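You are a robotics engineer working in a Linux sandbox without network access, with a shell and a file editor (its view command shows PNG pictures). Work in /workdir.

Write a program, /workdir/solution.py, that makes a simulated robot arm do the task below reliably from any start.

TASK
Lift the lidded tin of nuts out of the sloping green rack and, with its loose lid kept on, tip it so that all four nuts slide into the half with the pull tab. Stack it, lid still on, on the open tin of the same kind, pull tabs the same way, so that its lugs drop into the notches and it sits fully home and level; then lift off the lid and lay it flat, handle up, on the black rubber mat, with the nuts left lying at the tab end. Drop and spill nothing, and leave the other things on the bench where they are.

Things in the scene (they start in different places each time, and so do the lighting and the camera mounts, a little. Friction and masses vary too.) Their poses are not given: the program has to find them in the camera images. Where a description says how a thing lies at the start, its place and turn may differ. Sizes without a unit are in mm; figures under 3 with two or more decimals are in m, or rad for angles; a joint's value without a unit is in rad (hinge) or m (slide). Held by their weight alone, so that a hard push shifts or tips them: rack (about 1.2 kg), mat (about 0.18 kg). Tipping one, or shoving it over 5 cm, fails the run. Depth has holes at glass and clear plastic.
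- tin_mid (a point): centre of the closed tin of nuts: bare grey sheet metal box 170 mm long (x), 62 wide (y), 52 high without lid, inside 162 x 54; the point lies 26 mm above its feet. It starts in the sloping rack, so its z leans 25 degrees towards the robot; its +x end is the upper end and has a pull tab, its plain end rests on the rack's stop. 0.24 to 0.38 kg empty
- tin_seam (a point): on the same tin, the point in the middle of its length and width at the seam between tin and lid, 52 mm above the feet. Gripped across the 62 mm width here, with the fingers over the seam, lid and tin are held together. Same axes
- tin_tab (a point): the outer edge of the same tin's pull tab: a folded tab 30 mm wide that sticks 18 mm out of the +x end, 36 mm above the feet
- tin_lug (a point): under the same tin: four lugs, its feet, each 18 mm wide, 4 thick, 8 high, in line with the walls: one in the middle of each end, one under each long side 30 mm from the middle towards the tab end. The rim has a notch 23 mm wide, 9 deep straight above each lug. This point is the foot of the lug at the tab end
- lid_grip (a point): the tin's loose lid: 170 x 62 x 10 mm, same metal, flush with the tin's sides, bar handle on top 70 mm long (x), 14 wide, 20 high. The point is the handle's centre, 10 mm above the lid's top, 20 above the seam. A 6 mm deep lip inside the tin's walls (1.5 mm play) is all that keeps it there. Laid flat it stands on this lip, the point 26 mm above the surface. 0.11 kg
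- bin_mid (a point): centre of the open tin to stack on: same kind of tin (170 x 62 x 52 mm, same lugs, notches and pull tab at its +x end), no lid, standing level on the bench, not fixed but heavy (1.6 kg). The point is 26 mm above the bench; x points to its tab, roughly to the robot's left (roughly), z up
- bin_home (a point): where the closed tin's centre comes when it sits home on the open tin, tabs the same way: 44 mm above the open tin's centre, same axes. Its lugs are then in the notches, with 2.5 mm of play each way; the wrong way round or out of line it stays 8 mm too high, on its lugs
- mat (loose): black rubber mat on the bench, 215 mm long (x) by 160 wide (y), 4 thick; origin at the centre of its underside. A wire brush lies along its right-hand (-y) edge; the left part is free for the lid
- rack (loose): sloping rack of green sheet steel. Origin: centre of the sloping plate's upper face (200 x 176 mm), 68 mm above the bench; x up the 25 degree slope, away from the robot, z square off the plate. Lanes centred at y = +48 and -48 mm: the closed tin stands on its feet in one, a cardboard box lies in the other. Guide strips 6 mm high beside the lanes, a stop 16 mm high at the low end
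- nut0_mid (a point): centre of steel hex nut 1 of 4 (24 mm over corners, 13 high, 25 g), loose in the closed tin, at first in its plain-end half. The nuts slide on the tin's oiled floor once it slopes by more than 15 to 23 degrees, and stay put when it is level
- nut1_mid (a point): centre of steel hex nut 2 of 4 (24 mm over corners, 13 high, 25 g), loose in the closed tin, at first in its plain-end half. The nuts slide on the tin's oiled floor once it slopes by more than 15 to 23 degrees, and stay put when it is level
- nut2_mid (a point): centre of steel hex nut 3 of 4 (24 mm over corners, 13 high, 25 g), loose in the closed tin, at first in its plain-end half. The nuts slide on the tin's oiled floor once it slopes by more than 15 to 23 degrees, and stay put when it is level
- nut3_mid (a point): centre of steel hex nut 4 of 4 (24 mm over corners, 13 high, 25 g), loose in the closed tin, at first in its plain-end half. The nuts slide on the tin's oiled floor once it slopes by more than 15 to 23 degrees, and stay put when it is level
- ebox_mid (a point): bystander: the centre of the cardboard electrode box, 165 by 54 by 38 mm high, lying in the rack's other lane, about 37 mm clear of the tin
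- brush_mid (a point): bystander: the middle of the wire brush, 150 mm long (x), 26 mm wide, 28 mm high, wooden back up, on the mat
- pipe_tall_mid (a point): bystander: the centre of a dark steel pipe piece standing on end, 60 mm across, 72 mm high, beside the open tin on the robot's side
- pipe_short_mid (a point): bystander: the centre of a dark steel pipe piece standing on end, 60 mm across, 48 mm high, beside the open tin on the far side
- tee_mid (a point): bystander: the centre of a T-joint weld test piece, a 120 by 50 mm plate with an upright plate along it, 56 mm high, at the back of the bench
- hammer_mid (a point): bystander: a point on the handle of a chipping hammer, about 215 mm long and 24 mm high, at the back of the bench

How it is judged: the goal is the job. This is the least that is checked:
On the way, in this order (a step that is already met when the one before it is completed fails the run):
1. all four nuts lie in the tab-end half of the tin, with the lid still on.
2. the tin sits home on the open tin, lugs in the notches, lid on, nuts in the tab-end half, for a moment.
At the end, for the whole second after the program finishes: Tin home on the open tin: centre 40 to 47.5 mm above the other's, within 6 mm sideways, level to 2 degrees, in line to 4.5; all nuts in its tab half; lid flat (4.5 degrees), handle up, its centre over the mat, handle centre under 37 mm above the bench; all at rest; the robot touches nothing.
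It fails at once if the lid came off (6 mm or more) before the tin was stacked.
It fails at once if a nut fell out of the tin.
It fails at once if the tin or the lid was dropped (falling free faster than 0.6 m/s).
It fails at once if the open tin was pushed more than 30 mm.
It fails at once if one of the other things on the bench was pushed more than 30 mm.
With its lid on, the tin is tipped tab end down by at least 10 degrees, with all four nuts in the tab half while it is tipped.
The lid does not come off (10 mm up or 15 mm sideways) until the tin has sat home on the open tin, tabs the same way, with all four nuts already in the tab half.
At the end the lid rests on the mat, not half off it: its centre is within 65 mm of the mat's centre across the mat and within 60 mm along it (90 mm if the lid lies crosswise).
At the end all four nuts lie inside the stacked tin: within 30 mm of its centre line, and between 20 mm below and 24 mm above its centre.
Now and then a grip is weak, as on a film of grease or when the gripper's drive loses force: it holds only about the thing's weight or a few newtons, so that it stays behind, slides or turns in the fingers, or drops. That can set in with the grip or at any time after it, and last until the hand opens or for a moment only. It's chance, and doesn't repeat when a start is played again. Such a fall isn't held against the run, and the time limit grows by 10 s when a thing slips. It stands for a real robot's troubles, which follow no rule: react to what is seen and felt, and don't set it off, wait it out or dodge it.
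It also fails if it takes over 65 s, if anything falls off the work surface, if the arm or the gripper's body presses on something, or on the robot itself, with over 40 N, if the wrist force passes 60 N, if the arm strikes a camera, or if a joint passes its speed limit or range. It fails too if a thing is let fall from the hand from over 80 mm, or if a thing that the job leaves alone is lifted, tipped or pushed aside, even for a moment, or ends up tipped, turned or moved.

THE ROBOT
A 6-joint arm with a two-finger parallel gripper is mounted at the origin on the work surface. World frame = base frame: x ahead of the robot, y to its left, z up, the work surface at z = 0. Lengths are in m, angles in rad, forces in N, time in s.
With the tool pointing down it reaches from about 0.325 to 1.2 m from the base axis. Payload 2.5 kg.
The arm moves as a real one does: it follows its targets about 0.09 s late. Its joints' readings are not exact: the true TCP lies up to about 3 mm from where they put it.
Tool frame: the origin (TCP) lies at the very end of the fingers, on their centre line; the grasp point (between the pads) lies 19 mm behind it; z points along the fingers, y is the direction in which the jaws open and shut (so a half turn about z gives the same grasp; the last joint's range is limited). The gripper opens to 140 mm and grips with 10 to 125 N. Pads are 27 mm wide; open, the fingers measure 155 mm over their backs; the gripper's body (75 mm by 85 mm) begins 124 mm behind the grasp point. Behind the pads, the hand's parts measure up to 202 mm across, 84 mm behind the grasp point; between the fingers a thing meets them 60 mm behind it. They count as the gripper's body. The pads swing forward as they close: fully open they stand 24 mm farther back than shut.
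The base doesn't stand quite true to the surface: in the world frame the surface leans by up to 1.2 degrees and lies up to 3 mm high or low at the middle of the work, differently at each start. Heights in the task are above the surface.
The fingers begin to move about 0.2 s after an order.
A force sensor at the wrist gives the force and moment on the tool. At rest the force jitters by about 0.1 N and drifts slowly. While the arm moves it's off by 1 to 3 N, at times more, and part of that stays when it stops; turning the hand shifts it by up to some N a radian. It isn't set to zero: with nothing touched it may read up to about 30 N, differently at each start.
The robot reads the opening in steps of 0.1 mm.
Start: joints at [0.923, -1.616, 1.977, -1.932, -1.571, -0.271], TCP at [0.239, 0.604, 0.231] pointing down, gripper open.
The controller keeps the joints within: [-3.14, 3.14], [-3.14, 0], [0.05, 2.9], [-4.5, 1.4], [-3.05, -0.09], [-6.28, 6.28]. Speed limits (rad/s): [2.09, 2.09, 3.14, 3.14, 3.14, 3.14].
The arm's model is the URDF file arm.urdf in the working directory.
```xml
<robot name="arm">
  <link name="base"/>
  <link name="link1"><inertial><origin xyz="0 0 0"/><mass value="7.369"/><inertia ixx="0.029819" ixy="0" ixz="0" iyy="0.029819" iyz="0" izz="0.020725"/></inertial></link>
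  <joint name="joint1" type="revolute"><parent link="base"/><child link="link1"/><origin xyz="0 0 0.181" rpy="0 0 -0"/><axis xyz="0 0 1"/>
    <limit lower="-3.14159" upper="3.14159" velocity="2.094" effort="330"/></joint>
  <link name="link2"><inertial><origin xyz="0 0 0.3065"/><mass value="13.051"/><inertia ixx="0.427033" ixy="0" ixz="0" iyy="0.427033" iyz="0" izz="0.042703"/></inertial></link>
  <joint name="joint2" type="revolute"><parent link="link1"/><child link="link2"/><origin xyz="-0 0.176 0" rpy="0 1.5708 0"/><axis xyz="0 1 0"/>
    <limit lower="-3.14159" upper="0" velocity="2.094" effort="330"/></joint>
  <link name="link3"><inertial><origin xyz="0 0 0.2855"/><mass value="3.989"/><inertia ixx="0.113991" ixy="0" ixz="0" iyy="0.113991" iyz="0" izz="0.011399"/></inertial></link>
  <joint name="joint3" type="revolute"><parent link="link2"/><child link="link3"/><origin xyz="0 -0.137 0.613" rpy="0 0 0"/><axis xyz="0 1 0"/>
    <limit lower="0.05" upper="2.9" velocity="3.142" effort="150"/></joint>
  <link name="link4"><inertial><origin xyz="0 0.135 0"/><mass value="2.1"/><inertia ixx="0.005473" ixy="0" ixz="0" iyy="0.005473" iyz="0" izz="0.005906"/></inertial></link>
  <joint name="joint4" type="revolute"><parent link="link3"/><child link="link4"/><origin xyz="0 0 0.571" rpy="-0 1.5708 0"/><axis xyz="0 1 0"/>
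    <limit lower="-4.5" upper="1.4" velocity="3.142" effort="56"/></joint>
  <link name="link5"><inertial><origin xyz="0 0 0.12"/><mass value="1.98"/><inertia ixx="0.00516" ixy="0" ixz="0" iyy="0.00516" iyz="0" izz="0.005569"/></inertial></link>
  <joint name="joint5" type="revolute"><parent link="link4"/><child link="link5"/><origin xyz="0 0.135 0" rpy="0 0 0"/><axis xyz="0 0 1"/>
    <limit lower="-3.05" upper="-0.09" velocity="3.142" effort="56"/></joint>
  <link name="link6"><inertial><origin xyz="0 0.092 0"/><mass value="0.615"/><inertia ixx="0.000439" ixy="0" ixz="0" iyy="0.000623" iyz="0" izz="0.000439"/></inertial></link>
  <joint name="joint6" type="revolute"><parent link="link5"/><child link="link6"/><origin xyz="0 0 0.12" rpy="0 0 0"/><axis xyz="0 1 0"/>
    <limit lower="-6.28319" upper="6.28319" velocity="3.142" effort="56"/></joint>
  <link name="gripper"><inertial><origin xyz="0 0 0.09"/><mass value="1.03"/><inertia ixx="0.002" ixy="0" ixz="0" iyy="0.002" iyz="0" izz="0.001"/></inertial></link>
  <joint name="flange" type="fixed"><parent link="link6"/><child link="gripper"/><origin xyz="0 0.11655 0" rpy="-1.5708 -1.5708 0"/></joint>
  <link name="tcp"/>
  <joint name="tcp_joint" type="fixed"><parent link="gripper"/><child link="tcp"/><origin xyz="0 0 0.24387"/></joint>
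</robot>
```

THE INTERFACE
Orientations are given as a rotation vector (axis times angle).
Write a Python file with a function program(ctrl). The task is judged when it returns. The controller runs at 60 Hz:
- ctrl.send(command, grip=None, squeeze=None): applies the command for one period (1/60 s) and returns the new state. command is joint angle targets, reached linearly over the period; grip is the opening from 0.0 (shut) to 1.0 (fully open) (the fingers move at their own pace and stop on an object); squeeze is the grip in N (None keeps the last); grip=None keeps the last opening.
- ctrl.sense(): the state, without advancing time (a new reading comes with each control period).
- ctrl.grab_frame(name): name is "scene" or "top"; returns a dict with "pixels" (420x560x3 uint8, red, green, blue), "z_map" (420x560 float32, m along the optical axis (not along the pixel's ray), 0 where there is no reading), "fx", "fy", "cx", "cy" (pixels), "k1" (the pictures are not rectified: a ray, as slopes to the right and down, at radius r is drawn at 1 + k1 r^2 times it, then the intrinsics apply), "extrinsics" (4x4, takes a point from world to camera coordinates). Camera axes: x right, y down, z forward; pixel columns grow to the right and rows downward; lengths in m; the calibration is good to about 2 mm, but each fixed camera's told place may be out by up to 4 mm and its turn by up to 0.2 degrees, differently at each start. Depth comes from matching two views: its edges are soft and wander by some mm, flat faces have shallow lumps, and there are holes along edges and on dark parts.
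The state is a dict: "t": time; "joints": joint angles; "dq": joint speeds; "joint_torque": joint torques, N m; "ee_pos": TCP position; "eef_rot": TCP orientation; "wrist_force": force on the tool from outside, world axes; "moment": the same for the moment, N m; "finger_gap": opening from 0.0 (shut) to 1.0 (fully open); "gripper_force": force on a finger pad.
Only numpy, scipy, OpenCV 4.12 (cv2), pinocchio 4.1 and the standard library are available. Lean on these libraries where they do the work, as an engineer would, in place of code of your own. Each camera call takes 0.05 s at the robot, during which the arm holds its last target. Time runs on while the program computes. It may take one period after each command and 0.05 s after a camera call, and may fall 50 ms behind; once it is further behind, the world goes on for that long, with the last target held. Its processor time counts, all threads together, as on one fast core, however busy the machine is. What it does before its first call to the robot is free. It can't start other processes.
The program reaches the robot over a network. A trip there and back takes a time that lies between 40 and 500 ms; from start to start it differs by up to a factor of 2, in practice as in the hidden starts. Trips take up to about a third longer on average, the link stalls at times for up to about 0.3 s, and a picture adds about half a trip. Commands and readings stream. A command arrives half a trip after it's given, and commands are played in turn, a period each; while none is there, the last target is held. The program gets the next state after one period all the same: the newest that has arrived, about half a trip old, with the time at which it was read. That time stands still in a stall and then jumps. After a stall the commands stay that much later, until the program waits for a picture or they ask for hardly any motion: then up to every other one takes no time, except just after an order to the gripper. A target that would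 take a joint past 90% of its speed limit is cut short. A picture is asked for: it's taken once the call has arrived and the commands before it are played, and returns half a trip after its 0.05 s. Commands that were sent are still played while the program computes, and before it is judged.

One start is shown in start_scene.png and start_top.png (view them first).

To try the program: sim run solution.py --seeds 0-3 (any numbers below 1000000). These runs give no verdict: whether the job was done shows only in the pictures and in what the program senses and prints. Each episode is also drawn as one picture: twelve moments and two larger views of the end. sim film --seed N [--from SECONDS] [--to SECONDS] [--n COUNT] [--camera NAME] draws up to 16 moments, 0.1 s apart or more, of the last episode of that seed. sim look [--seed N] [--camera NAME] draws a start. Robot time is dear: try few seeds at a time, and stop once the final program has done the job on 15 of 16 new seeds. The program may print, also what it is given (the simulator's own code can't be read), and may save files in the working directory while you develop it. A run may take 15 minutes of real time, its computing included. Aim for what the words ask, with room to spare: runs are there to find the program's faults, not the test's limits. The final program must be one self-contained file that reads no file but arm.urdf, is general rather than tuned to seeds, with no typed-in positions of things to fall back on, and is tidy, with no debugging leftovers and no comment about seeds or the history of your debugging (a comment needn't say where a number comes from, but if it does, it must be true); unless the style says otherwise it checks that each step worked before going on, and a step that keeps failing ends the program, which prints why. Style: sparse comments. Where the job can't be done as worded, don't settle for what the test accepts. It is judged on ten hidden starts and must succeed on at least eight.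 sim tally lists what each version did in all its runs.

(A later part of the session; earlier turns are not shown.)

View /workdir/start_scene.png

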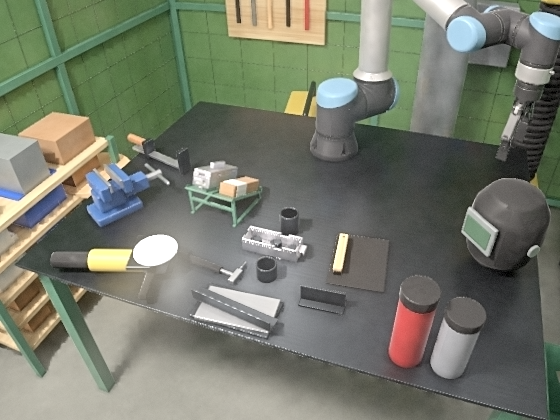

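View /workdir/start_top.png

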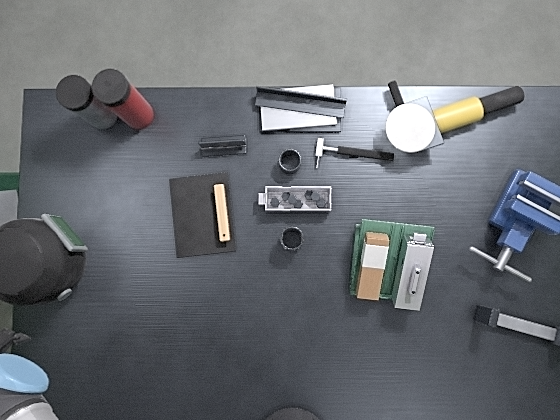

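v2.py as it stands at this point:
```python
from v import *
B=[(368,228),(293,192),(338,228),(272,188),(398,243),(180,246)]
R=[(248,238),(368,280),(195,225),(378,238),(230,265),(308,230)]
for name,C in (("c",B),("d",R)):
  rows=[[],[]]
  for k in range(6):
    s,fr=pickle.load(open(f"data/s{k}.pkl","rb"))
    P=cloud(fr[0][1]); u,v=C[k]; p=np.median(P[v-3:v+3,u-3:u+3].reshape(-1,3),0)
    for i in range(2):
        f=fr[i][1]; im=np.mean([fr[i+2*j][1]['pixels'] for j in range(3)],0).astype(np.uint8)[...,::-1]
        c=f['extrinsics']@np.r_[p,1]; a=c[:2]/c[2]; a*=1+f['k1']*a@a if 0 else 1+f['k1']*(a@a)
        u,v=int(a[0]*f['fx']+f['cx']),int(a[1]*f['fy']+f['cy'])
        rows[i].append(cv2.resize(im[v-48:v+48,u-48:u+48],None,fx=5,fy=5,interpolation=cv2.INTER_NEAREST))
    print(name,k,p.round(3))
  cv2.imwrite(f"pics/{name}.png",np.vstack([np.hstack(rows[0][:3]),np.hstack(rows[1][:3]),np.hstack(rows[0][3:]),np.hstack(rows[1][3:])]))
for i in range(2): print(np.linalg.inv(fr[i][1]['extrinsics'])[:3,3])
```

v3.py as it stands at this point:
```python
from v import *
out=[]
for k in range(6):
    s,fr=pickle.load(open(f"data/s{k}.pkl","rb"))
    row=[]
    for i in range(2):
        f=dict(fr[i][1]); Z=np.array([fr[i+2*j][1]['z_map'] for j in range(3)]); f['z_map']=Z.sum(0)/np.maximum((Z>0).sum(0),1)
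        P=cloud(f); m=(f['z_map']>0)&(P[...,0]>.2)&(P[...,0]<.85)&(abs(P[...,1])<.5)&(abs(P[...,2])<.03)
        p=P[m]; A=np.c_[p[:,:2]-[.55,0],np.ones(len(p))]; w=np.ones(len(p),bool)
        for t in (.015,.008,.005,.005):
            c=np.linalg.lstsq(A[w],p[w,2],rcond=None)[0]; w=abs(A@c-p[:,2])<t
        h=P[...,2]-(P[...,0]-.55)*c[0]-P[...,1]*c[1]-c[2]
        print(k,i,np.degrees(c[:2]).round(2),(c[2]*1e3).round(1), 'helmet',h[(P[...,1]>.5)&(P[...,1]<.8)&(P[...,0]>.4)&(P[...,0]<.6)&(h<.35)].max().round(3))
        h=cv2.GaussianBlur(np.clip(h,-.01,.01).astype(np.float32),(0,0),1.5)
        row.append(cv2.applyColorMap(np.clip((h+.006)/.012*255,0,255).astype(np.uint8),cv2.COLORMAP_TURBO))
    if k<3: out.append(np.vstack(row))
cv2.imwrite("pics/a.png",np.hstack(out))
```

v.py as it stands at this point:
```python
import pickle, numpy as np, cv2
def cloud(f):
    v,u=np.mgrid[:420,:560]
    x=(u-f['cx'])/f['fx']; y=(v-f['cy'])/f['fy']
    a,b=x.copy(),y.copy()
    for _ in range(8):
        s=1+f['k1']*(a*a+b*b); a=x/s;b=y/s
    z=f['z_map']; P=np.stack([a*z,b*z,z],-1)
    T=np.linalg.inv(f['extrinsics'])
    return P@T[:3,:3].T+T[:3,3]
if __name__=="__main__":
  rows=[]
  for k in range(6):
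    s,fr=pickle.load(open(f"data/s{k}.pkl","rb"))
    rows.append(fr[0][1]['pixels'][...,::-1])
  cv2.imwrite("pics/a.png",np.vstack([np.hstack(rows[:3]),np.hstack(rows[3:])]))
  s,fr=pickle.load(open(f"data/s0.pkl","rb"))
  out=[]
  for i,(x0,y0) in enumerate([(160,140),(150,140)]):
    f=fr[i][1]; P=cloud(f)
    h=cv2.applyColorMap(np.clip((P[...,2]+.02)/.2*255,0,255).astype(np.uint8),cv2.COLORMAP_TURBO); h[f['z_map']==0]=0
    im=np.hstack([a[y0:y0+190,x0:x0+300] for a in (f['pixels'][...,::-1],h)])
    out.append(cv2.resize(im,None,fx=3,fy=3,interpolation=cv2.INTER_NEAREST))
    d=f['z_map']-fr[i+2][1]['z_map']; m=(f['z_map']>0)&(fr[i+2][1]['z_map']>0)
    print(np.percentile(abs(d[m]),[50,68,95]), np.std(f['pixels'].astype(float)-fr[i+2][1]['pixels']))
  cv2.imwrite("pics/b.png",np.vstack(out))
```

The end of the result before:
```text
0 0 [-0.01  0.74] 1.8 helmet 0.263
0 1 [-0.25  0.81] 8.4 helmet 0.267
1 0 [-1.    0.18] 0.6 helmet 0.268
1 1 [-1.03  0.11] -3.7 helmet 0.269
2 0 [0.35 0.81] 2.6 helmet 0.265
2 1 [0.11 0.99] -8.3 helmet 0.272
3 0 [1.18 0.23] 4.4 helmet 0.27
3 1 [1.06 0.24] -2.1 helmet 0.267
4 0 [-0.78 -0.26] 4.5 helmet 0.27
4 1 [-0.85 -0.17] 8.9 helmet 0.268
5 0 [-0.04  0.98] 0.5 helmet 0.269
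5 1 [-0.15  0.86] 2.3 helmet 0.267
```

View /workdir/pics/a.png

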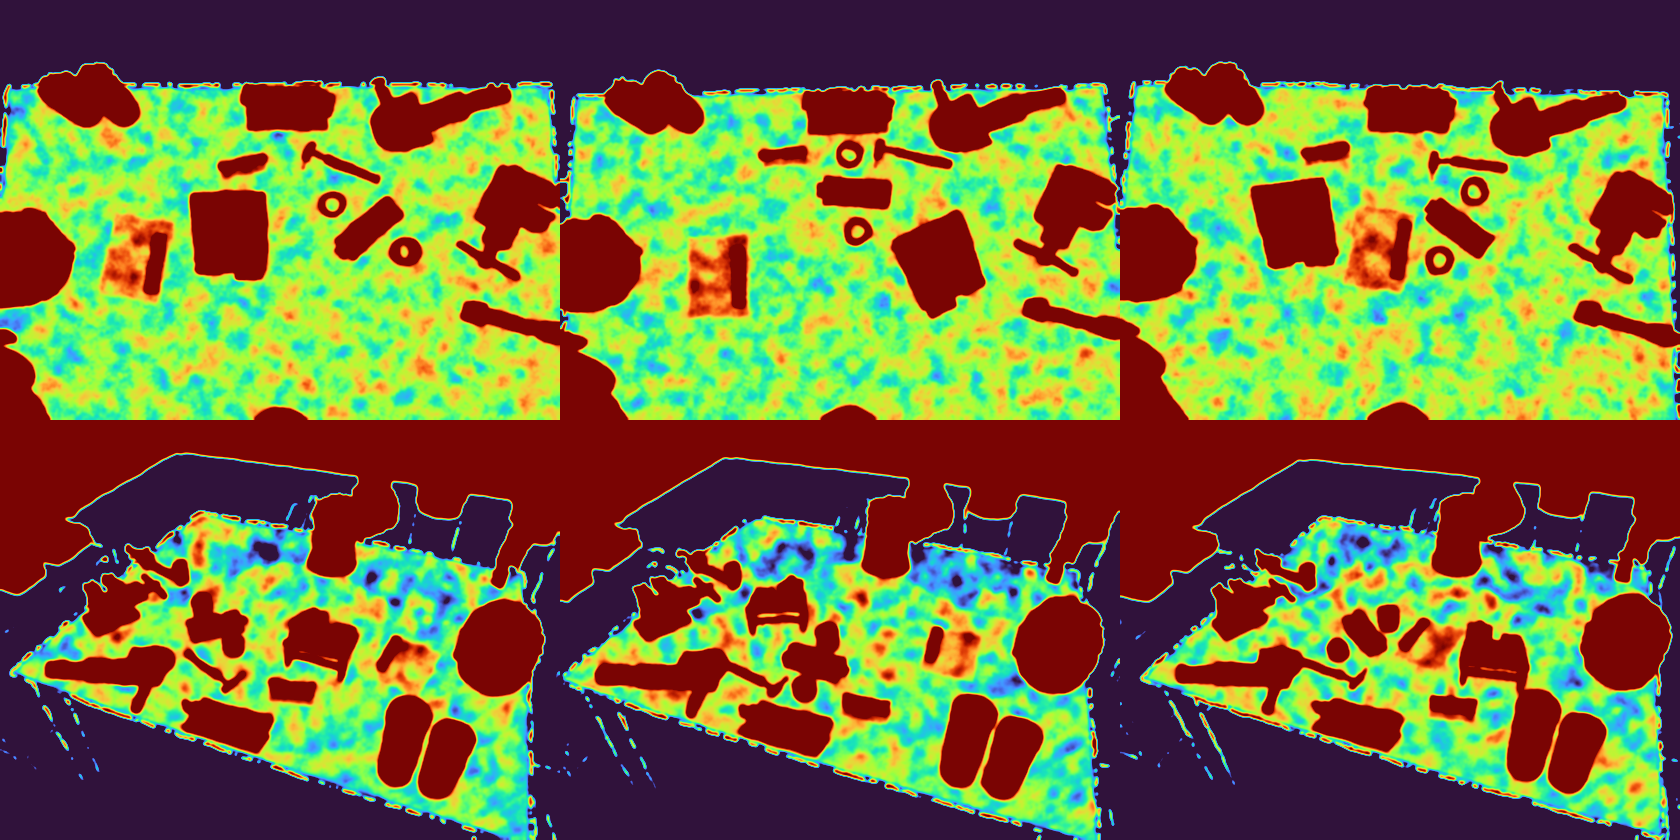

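```bash
cd /workdir; cat > head.py <<'E'
"""Tip the nuts in the lidded tin to its tab end, stack it on the open tin, lay the lid on the mat.

Poses are 4x4 matrices in the bench frame: the world frame, levelled so that the bench is z = 0.
A tin's frame lies between its feet, x towards the tab; the lid uses the frame of the tin it fits.
"""
import os

import cv2
import numpy as np
import pinocchio as pin
from scipy.ndimage import map_coordinates
from scipy.spatial.transform import Rotation

cv2.setNumThreads(1)

HALF_L, HALF_W = 0.085, 0.031
LUG, SEAM, LIP, LID_TOP, HANDLE_TOP = 0.008, 0.052, 0.046, 0.062, 0.082
HANDLE_HALF_L, HANDLE_HALF_W = 0.035, 0.007
STACK_RISE = 0.044
RACK_SLOPE = np.radians(25)
MAT_HALF_L, MAT_HALF_W, MAT_TOP = 0.1075, 0.080, 0.004
CELL = 0.004


class Failure(Exception):
    pass


def shift(x=0.0, y=0.0, z=0.0):
    T = np.eye(4)
    T[:3, 3] = x, y, z
    return T


def turn(x=0.0, y=0.0, z=0.0):
    T = np.eye(4)
    T[:3, :3] = pin.exp3(np.array([x, y, z], float))
    return T


def inv(T):
    return np.linalg.inv(T)


def apply(T, points):
    return points @ T[:3, :3].T + T[:3, 3]


def yaw_of(T):
    return np.arctan2(T[1, 0], T[0, 0])


def lean_of(T):
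    return np.arccos(np.clip(T[2, 2], -1, 1))


def level(T, z):
    return shift(T[0, 3], T[1, 3], z) @ turn(z=yaw_of(T))


E
cat > vision.py <<'E'
# ---------------------------------------------------------------- vision

class View:
    """Frames of one camera, averaged."""

    def __init__(self, frames, pose=None, depth_scale=1.0):
        f = frames[0]
        self.focal = np.array([f["fx"], f["fy"]])
        self.centre = np.array([f["cx"], f["cy"]])
        self.k1 = f["k1"]
        self.pose = inv(f["extrinsics"]) if pose is None else pose
        self.rgb = sum(g["pixels"].astype(np.float32) for g in frames) / len(frames)
        count = sum((g["z_map"] > 0).astype(np.float32) for g in frames)
        self.depth = sum(g["z_map"] for g in frames) / np.maximum(count, 1) * np.float32(depth_scale)

    def project(self, points):
        """Pixels and depths of points."""
        p = apply(inv(self.pose), points)
        ray = p[..., :2] / p[..., 2:]
        ray = ray * (1 + self.k1 * (ray ** 2).sum(-1, keepdims=True))
        return ray * self.focal + self.centre, p[..., 2]

    def unproject(self, pixels):
        """Points seen at whole pixels, and which of them have a depth."""
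        u = np.clip(pixels[..., 0], 0, self.depth.shape[1] - 1)
        v = np.clip(pixels[..., 1], 0, self.depth.shape[0] - 1)
        ray = drawn = (np.stack([u, v], -1) - self.centre) / self.focal
        for _ in range(4):
            ray = drawn / (1 + self.k1 * (ray ** 2).sum(-1, keepdims=True))
        z = self.depth[v, u][..., None]
        return apply(self.pose, np.concatenate([ray * z, z], -1)), z[..., 0] > 0

    def seen_towards(self, points):
        return self.unproject(np.rint(self.project(points)[0]).astype(int))

    def cloud_near(self, point, radius):
        pixel, z = self.project(point)
        r = int(radius / z * self.focal[0])
        grid = np.mgrid[-r:r + 1, -r:r + 1].reshape(2, -1).T
        points, ok = self.unproject(grid + np.rint(pixel).astype(int))
        return points[ok]

    def colour(self, pixels):
        pixels = pixels.astype(np.float32)
        return cv2.remap(self.rgb, pixels[..., 0], pixels[..., 1], cv2.INTER_CUBIC,
                         borderMode=cv2.BORDER_REPLICATE)


def ground_grid(z, step=CELL):
    """Points at height z over the area that the arm works in."""
    x, y = np.meshgrid(np.arange(0.2, 0.92, step), np.arange(-0.6, 0.6, step), indexing="ij")
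    return np.stack([x, y, np.full_like(x, z)], -1)


def bench_points(view):
    points, ok = view.seen_towards(ground_grid(0.0, 0.008).reshape(-1, 3))
    return points[ok & (abs(points[:, 2]) < 0.03)]


def bench_frame(view):
    p = bench_points(view)
    A = np.c_[p[:, :2], np.ones(len(p))]
    keep = np.ones(len(p), bool)
    for band in (0.012, 0.007, 0.004, 0.004, 0.004):
        c = np.linalg.lstsq(A[keep], p[keep, 2], rcond=None)[0]
        keep = abs(A @ c - p[:, 2]) < band
    return shift(z=c[2]) @ turn(np.arctan(c[1]), -np.arctan(c[0]))


class Plan:
    """Height and colour of the work area, drawn on a grid at height z."""

    def __init__(self, view, z):
        self.grid = ground_grid(z)
        points, ok = view.seen_towards(self.grid)
        ok = ok.astype(np.float32)
        height = np.clip(points[..., 2], -0.01, 0.25).astype(np.float32) * ok
        filled = cv2.blur(height, (5, 5)) / np.maximum(cv2.blur(ok, (5, 5)), 1e-3)
        self.height = np.where(ok > 0, height, filled)
        self.rgb = view.colour(view.project(self.grid)[0])

    def search(self, score, yaws, near=None, reach=0.0):
        """Best (value, pose) of score(x, y, window), x and y being a template's own coordinates."""
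        window = np.s_[:, :]
        if near is not None:
            i, j = np.rint((near[:2] - self.grid[0, 0, :2]) / CELL).astype(int)
            r = int((reach + 0.13) / CELL)
            window = np.s_[max(i - r, 0):max(i + r, 0), max(j - r, 0):max(j + r, 0)]
        grid = self.grid[window]
        if min(grid.shape[:2]) < 8:
            return -np.inf, None
        a, b = np.mgrid[-31:32, -31:32] * CELL
        best = -np.inf, None
        for yaw in yaws:
            c, s = np.cos(yaw), np.sin(yaw)
            value = score(c * a + s * b, c * b - s * a, window)
            if near is not None:
                value[np.linalg.norm(grid[..., :2] - near[:2], axis=-1) > reach] = -np.inf
            k = np.unravel_index(value.argmax(), value.shape)
            if value[k] > best[0]:
                best = value[k], shift(*grid[k][:2]) @ turn(z=yaw)
        return best


def mean_under(image, mask, weight=1.0):
    kernel = (mask * weight / mask.sum()).astype(np.float32)
    return cv2.filter2D(image, -1, kernel, borderType=cv2.BORDER_REPLICATE)


def within(x, y, half_x, half_y):
    return (abs(x) < half_x) & (abs(y) < half_y)


class Shape:
    """Short pieces of edge, and boxes (low corner, high corner) that make up a thing."""

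    def __init__(self):
        self.boxes, self.pieces = [], []

    def line(self, a, b, faces, ridge=False, cameras=("top", "scene")):
        a, b = np.array(a, float), np.array(b, float)
        n = max(1, round(np.linalg.norm(b - a) / 0.014))
        for k in range(n):
            self.pieces.append((a + (b - a) * (k + 0.5) / n, (b - a) / n, faces, ridge, cameras))

    def outline(self, half_x, half_y, z, up, cameras=("top", "scene")):
        for s in (-1, 1):
            self.line((-half_x + 0.004, s * half_y, z), (half_x - 0.004, s * half_y, z),
                      [(0, s, 0), (0, 0, up)], cameras=cameras)
            self.line((s * half_x, -half_y + 0.004, z), (s * half_x, half_y - 0.004, z),
                      [(s, 0, 0), (0, 0, up)], cameras=cameras)

    def corners(self, z0, z1):
        for sx in (-1, 1):
            for sy in (-1, 1):
                self.line((sx * HALF_L, sy * HALF_W, z0 + 0.004), (sx * HALF_L, sy * HALF_W, z1 - 0.004),
                          [(sx, 0, 0), (0, sy, 0)], cameras=("scene",))

    def edges(self, camera):
        rows = [p[:4] for p in self.pieces if camera in p[4]]
        return [np.array(column) for column in zip(*rows)]


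def lid_shape(bottom=SEAM):
    shape = Shape()
    shape.boxes = [((-HALF_L, -HALF_W, bottom), (HALF_L, HALF_W, LID_TOP)),
                   ((-HANDLE_HALF_L, -HANDLE_HALF_W, LID_TOP), (HANDLE_HALF_L, HANDLE_HALF_W, HANDLE_TOP))]
    shape.outline(HALF_L, HALF_W, LID_TOP, 1)
    return shape


def closed_tin_shape():
    shape = lid_shape(LUG)
    shape.outline(HALF_L, HALF_W, LUG, -1, ("scene",))
    shape.corners(LUG, LID_TOP)
    return shape


def open_tin_shape():
    shape = Shape()
    up = [(0, 0, 1), (0, 0, 1)]
    x, y = HALF_L - 0.002, HALF_W - 0.002
    for s in (-1, 1):
        shape.line((-0.079, s * y, SEAM), (0.016, s * y, SEAM), up, True, ("top",))
        shape.line((0.044, s * y, SEAM), (0.079, s * y, SEAM), up, True, ("top",))
        for t in (-1, 1):
            shape.line((s * x, t * 0.013, SEAM), (s * x, t * 0.026, SEAM), up, True, ("top",))
            shape.line((s * HALF_L, t * 0.013, SEAM), (s * HALF_L, t * 0.028, SEAM),
                       [(s, 0, 0), (0, 0, 1)], cameras=("scene",))
        for x0, x1 in ((-0.081, 0.016), (0.044, 0.081)):
            shape.line((x0, s * HALF_W, SEAM), (x1, s * HALF_W, SEAM), [(0, s, 0), (0, 0, 1)], cameras=("scene",))
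    shape.outline(HALF_L, HALF_W, LUG, -1, ("scene",))
    shape.corners(LUG, SEAM)
    return shape


LID, CLOSED_TIN, OPEN_TIN = lid_shape(), closed_tin_shape(), open_tin_shape()


def in_fingers(points, hand):
    """Points in the slab that the fingers move in."""
    if hand is None:
        return np.zeros(len(points), bool)
    return abs(apply(inv(hand), points)[:, 0]) < 0.022


def edge_rows(shape, pose, name, view, spread, hand):
    """For each visible piece of edge: its normal's motion per twist, and how far off it is, in pixels."""
    mid, along, faces, ridge = shape.edges(name)
    world = apply(pose, mid)
    to_eye = apply(inv(pose), view.pose[:3, 3]) - mid
    facing = np.einsum("nfk,nk->nf", faces, to_eye / np.linalg.norm(to_eye, axis=1, keepdims=True))
    pixel, z = view.project(world)
    around = np.rint(pixel).astype(int)[:, None] + np.mgrid[-2:3:2, -2:3:2].reshape(2, -1).T
    seen, ok = view.unproject(around)
    hidden = (ok & (apply(inv(view.pose), seen)[..., 2] < z[:, None] - 0.04)).any(1) | (ok.sum(1) < 3)
    use = (facing.max(1) > 0.1) & ~hidden & ~in_fingers(world, hand)
    mid, along, ridge, pixel = mid[use], along[use], ridge[use], pixel[use]
    if not use.any():
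        return np.zeros((0, 6)), np.zeros(0), np.zeros(0)

    tangent = view.project(apply(pose, mid + along / 2))[0] - view.project(apply(pose, mid - along / 2))[0]
    normal = tangent[:, ::-1] * [1, -1] / np.linalg.norm(tangent, axis=1, keepdims=True)
    steps = np.arange(-6, 6.01, 0.25)
    samples = (pixel[:, None, None] + np.linspace(-0.4, 0.4, 5)[:, None, None] * tangent[:, None, None]
               + steps[:, None] * normal[:, None, None])
    profile = view.colour(samples.reshape(-1, len(steps), 2)).reshape(len(mid), 5, len(steps), 3).mean(1)
    grey = profile.mean(2)
    slope = np.linalg.norm(profile[:, 9:-3] - profile[:, 3:-9], axis=2) / np.sqrt(3)
    crest = grey[:, 6:-6] - (grey[:, :-12] + grey[:, 12:]) / 2
    response, steps = np.where(ridge[:, None], crest, slope), steps[6:-6]
    a, b, c = response[:, :-2], response[:, 1:-1], response[:, 2:]
    merit = np.where((b >= a) & (b > c), b, 0) * np.exp(-0.5 * (steps[1:-1] / spread) ** 2)
    n, k = np.arange(len(mid)), merit.argmax(1)
    a, b, c = a[n, k], b[n, k], c[n, k]
    offset = steps[1:-1][k] + 0.125 * np.clip((c - a) / np.maximum(2 * b - a - c, 1e-6), -1, 1)
    weight = np.clip((b - 6) / 30, 0, 1) * (merit[n, k] > 0)

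    gradient = np.stack([((view.project(apply(pose, mid + 1e-4 * e))[0] - pixel) * normal).sum(1) / 1e-4
                         for e in np.eye(3)], 1)
    return np.c_[gradient, np.cross(mid, gradient)], offset, weight


def surface_rows(shape, pose, cloud, band, inset):
    """For depth points near the shape: its surface's motion per twist, and how far off they are."""
    p = apply(inv(pose), cloud)
    distance, normal = np.full(len(p), np.inf), np.zeros_like(p)
    clear = np.ones(len(p), bool)
    for index, (low, high) in enumerate(np.array(shape.boxes)):
        d = p - (low + high) / 2
        q = abs(d) - (high - low) / 2
        out = np.maximum(q, 0)
        length = np.linalg.norm(out, axis=1)
        n = np.where(length[:, None] > 0, out / np.maximum(length, 1e-9)[:, None], np.eye(3)[q.argmax(1)])
        dist = length + np.minimum(q.max(1), 0)
        if inset:
            clear &= np.sort(q, 1)[:, 1] < -inset if index == 0 else dist > 1.5 * inset
        nearer = dist < distance
        distance[nearer], normal[nearer] = dist[nearer], (n * np.sign(d))[nearer]
    use = clear & (abs(distance) < band) & (normal[:, 2] > -0.5)
    return np.c_[normal[use], np.cross(p[use], normal[use])], distance[use]


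def fit(shape, guess, views, freedom, hand=None, rough=0.0):
    """Fit a shape to edges and depth. freedom: the guess's spread in x, y, z, roll, pitch, yaw.

    With rough > 0, depth alone first pulls the shape in from that far off.
    Returns the pose, and the weight of the edge pieces that agree with it, per camera.
    """
    clouds = {}
    for name, view in views.items() if shape.boxes else ():
        cloud = view.cloud_near(apply(guess, np.array([0, 0, SEAM])), 0.12)
        cloud = cloud[(abs(apply(inv(guess), cloud) - [0, 0, 0.045]) < np.array([0.1, 0.045, 0.05]) + rough).all(1)]
        clouds[name] = cloud[~in_fingers(cloud, hand)]
    stages = [(band, 0) for band in np.geomspace(rough, 0.007, 8)] if rough else []
    stages += [(0.008, spread) for spread in (2.5, 2.0, 1.5, 1.2, 1.0, 0.8, 0.8)]
    pose, support = guess, {}
    prior = 1 / np.array(freedom) ** 2
    for band, spread in stages:
        moved = inv(guess) @ pose
        H, g = np.diag(prior), -prior * np.r_[moved[:3, 3], pin.log3(moved[:3, :3])]
        for name, view in views.items():
            if spread:
                J, r, w = edge_rows(shape, pose, name, view, spread, hand)
                support[name] = w[abs(r) < 0.6].sum()
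                w = w / (1 + (r / (0.5 * spread)) ** 2) ** 2 / (0.3 if name == "top" else 0.5) ** 2
                H, g = H + (J.T * w) @ J, g + J.T @ (w * r)
            if name in clouds:
                J, r = surface_rows(shape, pose, clouds[name], band, 0.007 if spread else 0)
                w = 1 / (1 + (2 * r / band) ** 2) / (0.010 if name == "top" else 0.025) ** 2
                H, g = H + (J.T * w) @ J, g + J.T @ (w * r)
        step = np.linalg.solve(H, g)
        pose = pose @ shift(*step[:3]) @ turn(*step[3:])
    return pose, support


FIXED = 1e-5
ON_BENCH = (0.01, 0.01, FIXED, FIXED, FIXED, 0.1)


def find_open_tin(top):
    plan = Plan(top, SEAM)
    grey = plan.rgb.mean(2)
    crest = np.clip(grey - cv2.GaussianBlur(grey, (0, 0), 1.5), -25, 25) / 25
    raised = ((plan.height > 0.008) & (plan.height < 0.065)).astype(np.float32)

    def score(x, y, window):
        body = within(x, y, HALF_L + 0.001, HALF_W + 0.001)
        rim = body & ~within(x, y, HALF_L - 0.005, HALF_W - 0.005)
        around = within(x, y, HALF_L + 0.03, HALF_W + 0.022) & ~within(x - 0.008, y, HALF_L + 0.018, HALF_W + 0.01)
        return mean_under(crest, rim) + mean_under(raised, body / body.sum() - around / around.sum(), 1.0) * 0 \
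            + mean_under(raised, body) - mean_under(raised, around)

    value, pose = plan.search(score, np.radians(np.arange(15, 166, 4)))
    pose, support = fit(OPEN_TIN, pose, {"top": top}, ON_BENCH)
    return value, pose, support


def find_lid(top, slope, height, yaws, near=None, reach=0.0):
    """Rough pose of a lid that slopes up towards +x, the middle of its top at about that height."""
    plan = Plan(top, height)
    h = np.clip(plan.height - height, -0.06, 0.06)

    def score(x, y, window):
        half = HALF_L * np.cos(slope)
        face = within(x, y, half - 0.004, HALF_W - 0.004)
        handle = within(x + 0.015 * np.sin(slope), y, HANDLE_HALF_L * np.cos(slope), HANDLE_HALF_W)
        model = x * np.tan(slope) + 0.015 * handle
        miss = (mean_under(h[window] ** 2, face) - 2 * mean_under(h[window], face, model)
                + (model[face] ** 2).mean())
        beside = within(x, y, half, HALF_W + 0.018) & (abs(y) > HALF_W + 0.008)
        drop = -mean_under(h[window], beside)
        return np.minimum(drop, 0.02) / 2 - np.sqrt(np.maximum(miss, 0))

    value, pose = plan.search(score, yaws, near, reach)
    return value, None if pose is None else pose @ shift(z=height) @ turn(y=-slope) @ shift(z=-LID_TOP)


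def find_rack(top):
    plan = Plan(top, 0.08)
    r, g, b = np.moveaxis(plan.rgb, 2, 0)
    green = ((g > 1.15 * r) & (g > 1.05 * b) & (plan.height > 0.02)).astype(np.float32)
    density = cv2.blur(green, (45, 45))
    k = np.unravel_index(density.argmax(), density.shape)
    return density[k], plan.grid[k]


def find_mat(top):
    """Pose of the mat's top and of the brush on it."""
    plan = Plan(top, 0.02)
    r, g, b = np.moveaxis(plan.rgb, 2, 0)
    wood = ((r > 1.12 * b) & (r > 100) & (plan.height > 0.012) & (plan.height < 0.045)).astype(np.float32)

    def brush_score(x, y, window):
        back = within(x, y, 0.075, 0.013)
        return mean_under(wood, back) - mean_under(wood, within(x, y, 0.095, 0.03) & ~back)

    value, brush = plan.search(brush_score, np.radians(np.arange(-60, 61, 5)))
    plan = Plan(top, MAT_TOP)
    flat = np.abs(plan.height) < 0.012
    raised = np.clip(plan.height / MAT_TOP - 0.5, -1, 1) * flat
    dark = np.log(plan.rgb[..., 2].clip(5, 255))

    def mat_score(x, y, window):
        inside = within(x, y, MAT_HALF_L, MAT_HALF_W)
        border = inside & ~within(x, y, MAT_HALF_L - 0.012, MAT_HALF_W - 0.012)
        outside = within(x, y, MAT_HALF_L + 0.012, MAT_HALF_W + 0.012) & ~inside
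        both = (raised - 2 * dark)[window].astype(np.float32)
        return mean_under(both, border) - mean_under(both, outside)

    v2, mat = plan.search(mat_score, yaw_of(brush) + np.radians(np.arange(-12, 13, 2)),
                          (brush @ shift(y=0.055))[:3, 3], 0.035)
    return value, v2, mat @ shift(z=MAT_TOP), brush


E
cat > t1.py <<'E'
import pickle,time,sys
exec(open("head.py").read()+open("vision.py").read())
def draw(view,name,shape,pose,S=5,R=48):
    c=np.rint(view.project(apply(pose,np.array([0,0,.04])))[0]).astype(int)
    im=cv2.getRectSubPix(view.rgb.clip(0,255).astype(np.uint8)[...,::-1].copy(),(2*R+1,2*R+1),(float(c[0]),float(c[1])))
    im=cv2.resize(im,None,fx=S,fy=S,interpolation=cv2.INTER_CUBIC)
    for p in view.project(apply(pose,shape.edges(name)[0]))[0]:
        q=((p-c+R+.5)*S-.5); cv2.circle(im,tuple(np.rint(q*16).astype(int)),24,(0,0,255),-1,cv2.LINE_AA,4)
    return im
def d(T): return np.r_[T[:3,3]*1e3,np.degrees(Rotation.from_matrix(T[:3,:3]).as_euler('xyz'))].round(1)
np.set_printoptions(suppress=True,linewidth=200)
if __name__=="__main__":
  rows=[]
  for k in range(6):
    s,fr=pickle.load(open(f"data/s{k}.pkl","rb"))
    t=time.process_time()
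    top=View([f for n,f in fr if n=="top"]); sc=View([f for n,f in fr if n=="scene"])
    B=bench_frame(top); top.pose=inv(B)@top.pose; sc.pose=inv(B)@sc.pose
    v,b,sup=find_open_tin(top); print(k,'bin',v,d(b),sup,time.process_time()-t)
    b2,sup=fit(OPEN_TIN,b,{"scene":sc},(.01,.01,FIXED,FIXED,FIXED,.003)); print('  scene',d(b2),sup)
    v,r=find_rack(top); v2,T=find_lid(top,RACK_SLOPE,.122,np.radians(np.arange(-60,61,5)),r,.12)
    T2,sup=fit(CLOSED_TIN,T,{"top":top},(.01,.01,.01,.005,.005,.1),rough=.012); print('  tin',v,v2,d(T),d(T2),sup,time.process_time()-t)
    v,v2,m,br=find_mat(top); print('  mat',v,v2,d(m),d(inv(m)@br),time.process_time()-t)
    M=Shape(); M.outline(MAT_HALF_L,MAT_HALF_W,0,1)
    rows.append(np.hstack([draw(top,"top",OPEN_TIN,b,4),draw(sc,"scene",OPEN_TIN,b2,4),draw(top,"top",CLOSED_TIN,T2,4),draw(top,"top",M,m,4)]))
  cv2.imwrite("pics/a.png",np.vstack(rows[:3]));cv2.imwrite("pics/b.png",np.vstack(rows[3:]))
E
OMP_NUM_THREADS=1 python t1.py
```

View /workdir/pics/a.png

View /workdir/pics/b.png

```text
0 bin 1.546876 [ 555.  -227.5    0.     0.     0.   130.3] {'top': np.float64(22.0)} 1.025360567
  scene [ 541.1 -233.4    0.     0.     0.   130.3] {'scene': np.float64(25.0)}
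  tin 0.33580247 0.005680275821863417 [538.2  80.   65.8   0.  -25.    0. ] [532.4  81.1  62.5  -0.5 -25.    1.1] {'top': np.float64(26.879911980311903)} 1.299646826
  mat 0.9139281 1.9209733 [480. 380.   4.   0.   0. -12.] [ -0.9 -53.4  -4.    0.    0.    2. ] 1.7087379870000001
1 bin 1.4333473 [645.9 -29.7  -0.    0.   -0.   84.8] {'top': np.float64(22.0)} 0.990725716
  scene [654.1 -27.8  -0.    0.   -0.   84.8] {'scene': np.float64(29.586122697402875)}
  tin 0.34123456 0.004532235720180752 [ 436.6 -195.    65.8    0.   -25.    20. ] [ 432.6 -196.7   62.6   -1.4  -25.    23.4] {'top': np.float64(26.26058630071307)} 1.2721278969999998
  mat 0.90496385 2.4197636 [436. 340.   4.   0.   0.   0.] [ -4. -56.  -4.   0.   0.   0.] 1.6815269339999999
2 bin 1.5159271 [ 559.3 -152.7   -0.     0.     0.    53.2] {'top': np.float64(22.0)} 1.0160788080000005
  scene [ 558.4 -148.7   -0.     0.    -0.    53.2] {'scene': np.float64(36.723311671233915)}
  tin 0.27703702 0.005201258856504541 [569.3 226.8  65.8  -0.  -25.   15. ] [562.1 223.9  63.1   2.  -24.9  10.1] {'top': np.float64(32.0)} 1.2942625060000008
  mat 0.8979853 1.7714539 [504.  52.   4.   0.   0.  -8.] [  3.3 -52.1  -4.    0.    0.   -2. ] 1.7125051480000009
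3 bin 1.3693923 [637.1  54.1  -0.    0.    0.   49.2] {'top': np.float64(22.0)} 0.9185954829999998
  scene [645.4  57.7  -0.    0.   -0.   49.2] {'scene': np.float64(43.80198503979451)}
  tin 0.29234567 0.005456575268615744 [ 520.6 -211.    65.8    0.   -25.    20. ] [ 515.8 -213.2   62.4   -2.5  -24.9   26.3] {'top': np.float64(25.97090692019899)} 1.1553573660000005
  mat 0.8911387 1.4785452 [448. 348.   4.   0.   0.   2.] [ -1.8 -52.   -4.    0.    0.   -2. ] 1.5053717950000003
4 bin 1.7322224 [ 520.1 -291.1   -0.    -0.    -0.    70.4] {'top': np.float64(22.0)} 0.8208258369999992
  scene [ 521.2 -293.6    0.     0.    -0.    70.4] {'scene': np.float64(28.11791257511044)}
  tin 0.3254321 0.005337038489800992 [466.1 146.3  65.8   0.  -25.    5. ] [462.7 146.3  62.4   1.2 -25.2   2.4] {'top': np.float64(31.0)} 1.1258313149999992
  mat 0.90794975 1.3229733 [500. -60.   4.   0.   0.  -1.] [-19.  -56.3  -4.    0.    0.   -4. ] 1.5736443849999997
5 bin 1.50792 [498.9 263.3  -0.   -0.    0.   69.3] {'top': np.float64(22.0)} 0.9736964399999994
  scene [499.1 260.8   0.    0.    0.   69.3] {'scene': np.float64(39.260156858967036)}
  tin 0.36987653 0.005897625900313632 [546.2 -56.   65.8   0.  -25.    0. ] [539.6 -57.9  62.4  -2.  -25.    5.1] {'top': np.float64(27.0)} 1.2619416099999992
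  mat 0.9079498 1.1596665 [ 484. -232.    4.    0.    0.   -5.] [-19.4 -53.9  -4.    0.    0.    0. ] 1.7125297229999994
<string>:166: RuntimeWarning: divide by zero encountered in divide
<string>:166: RuntimeWarning: invalid value encountered in divide
```

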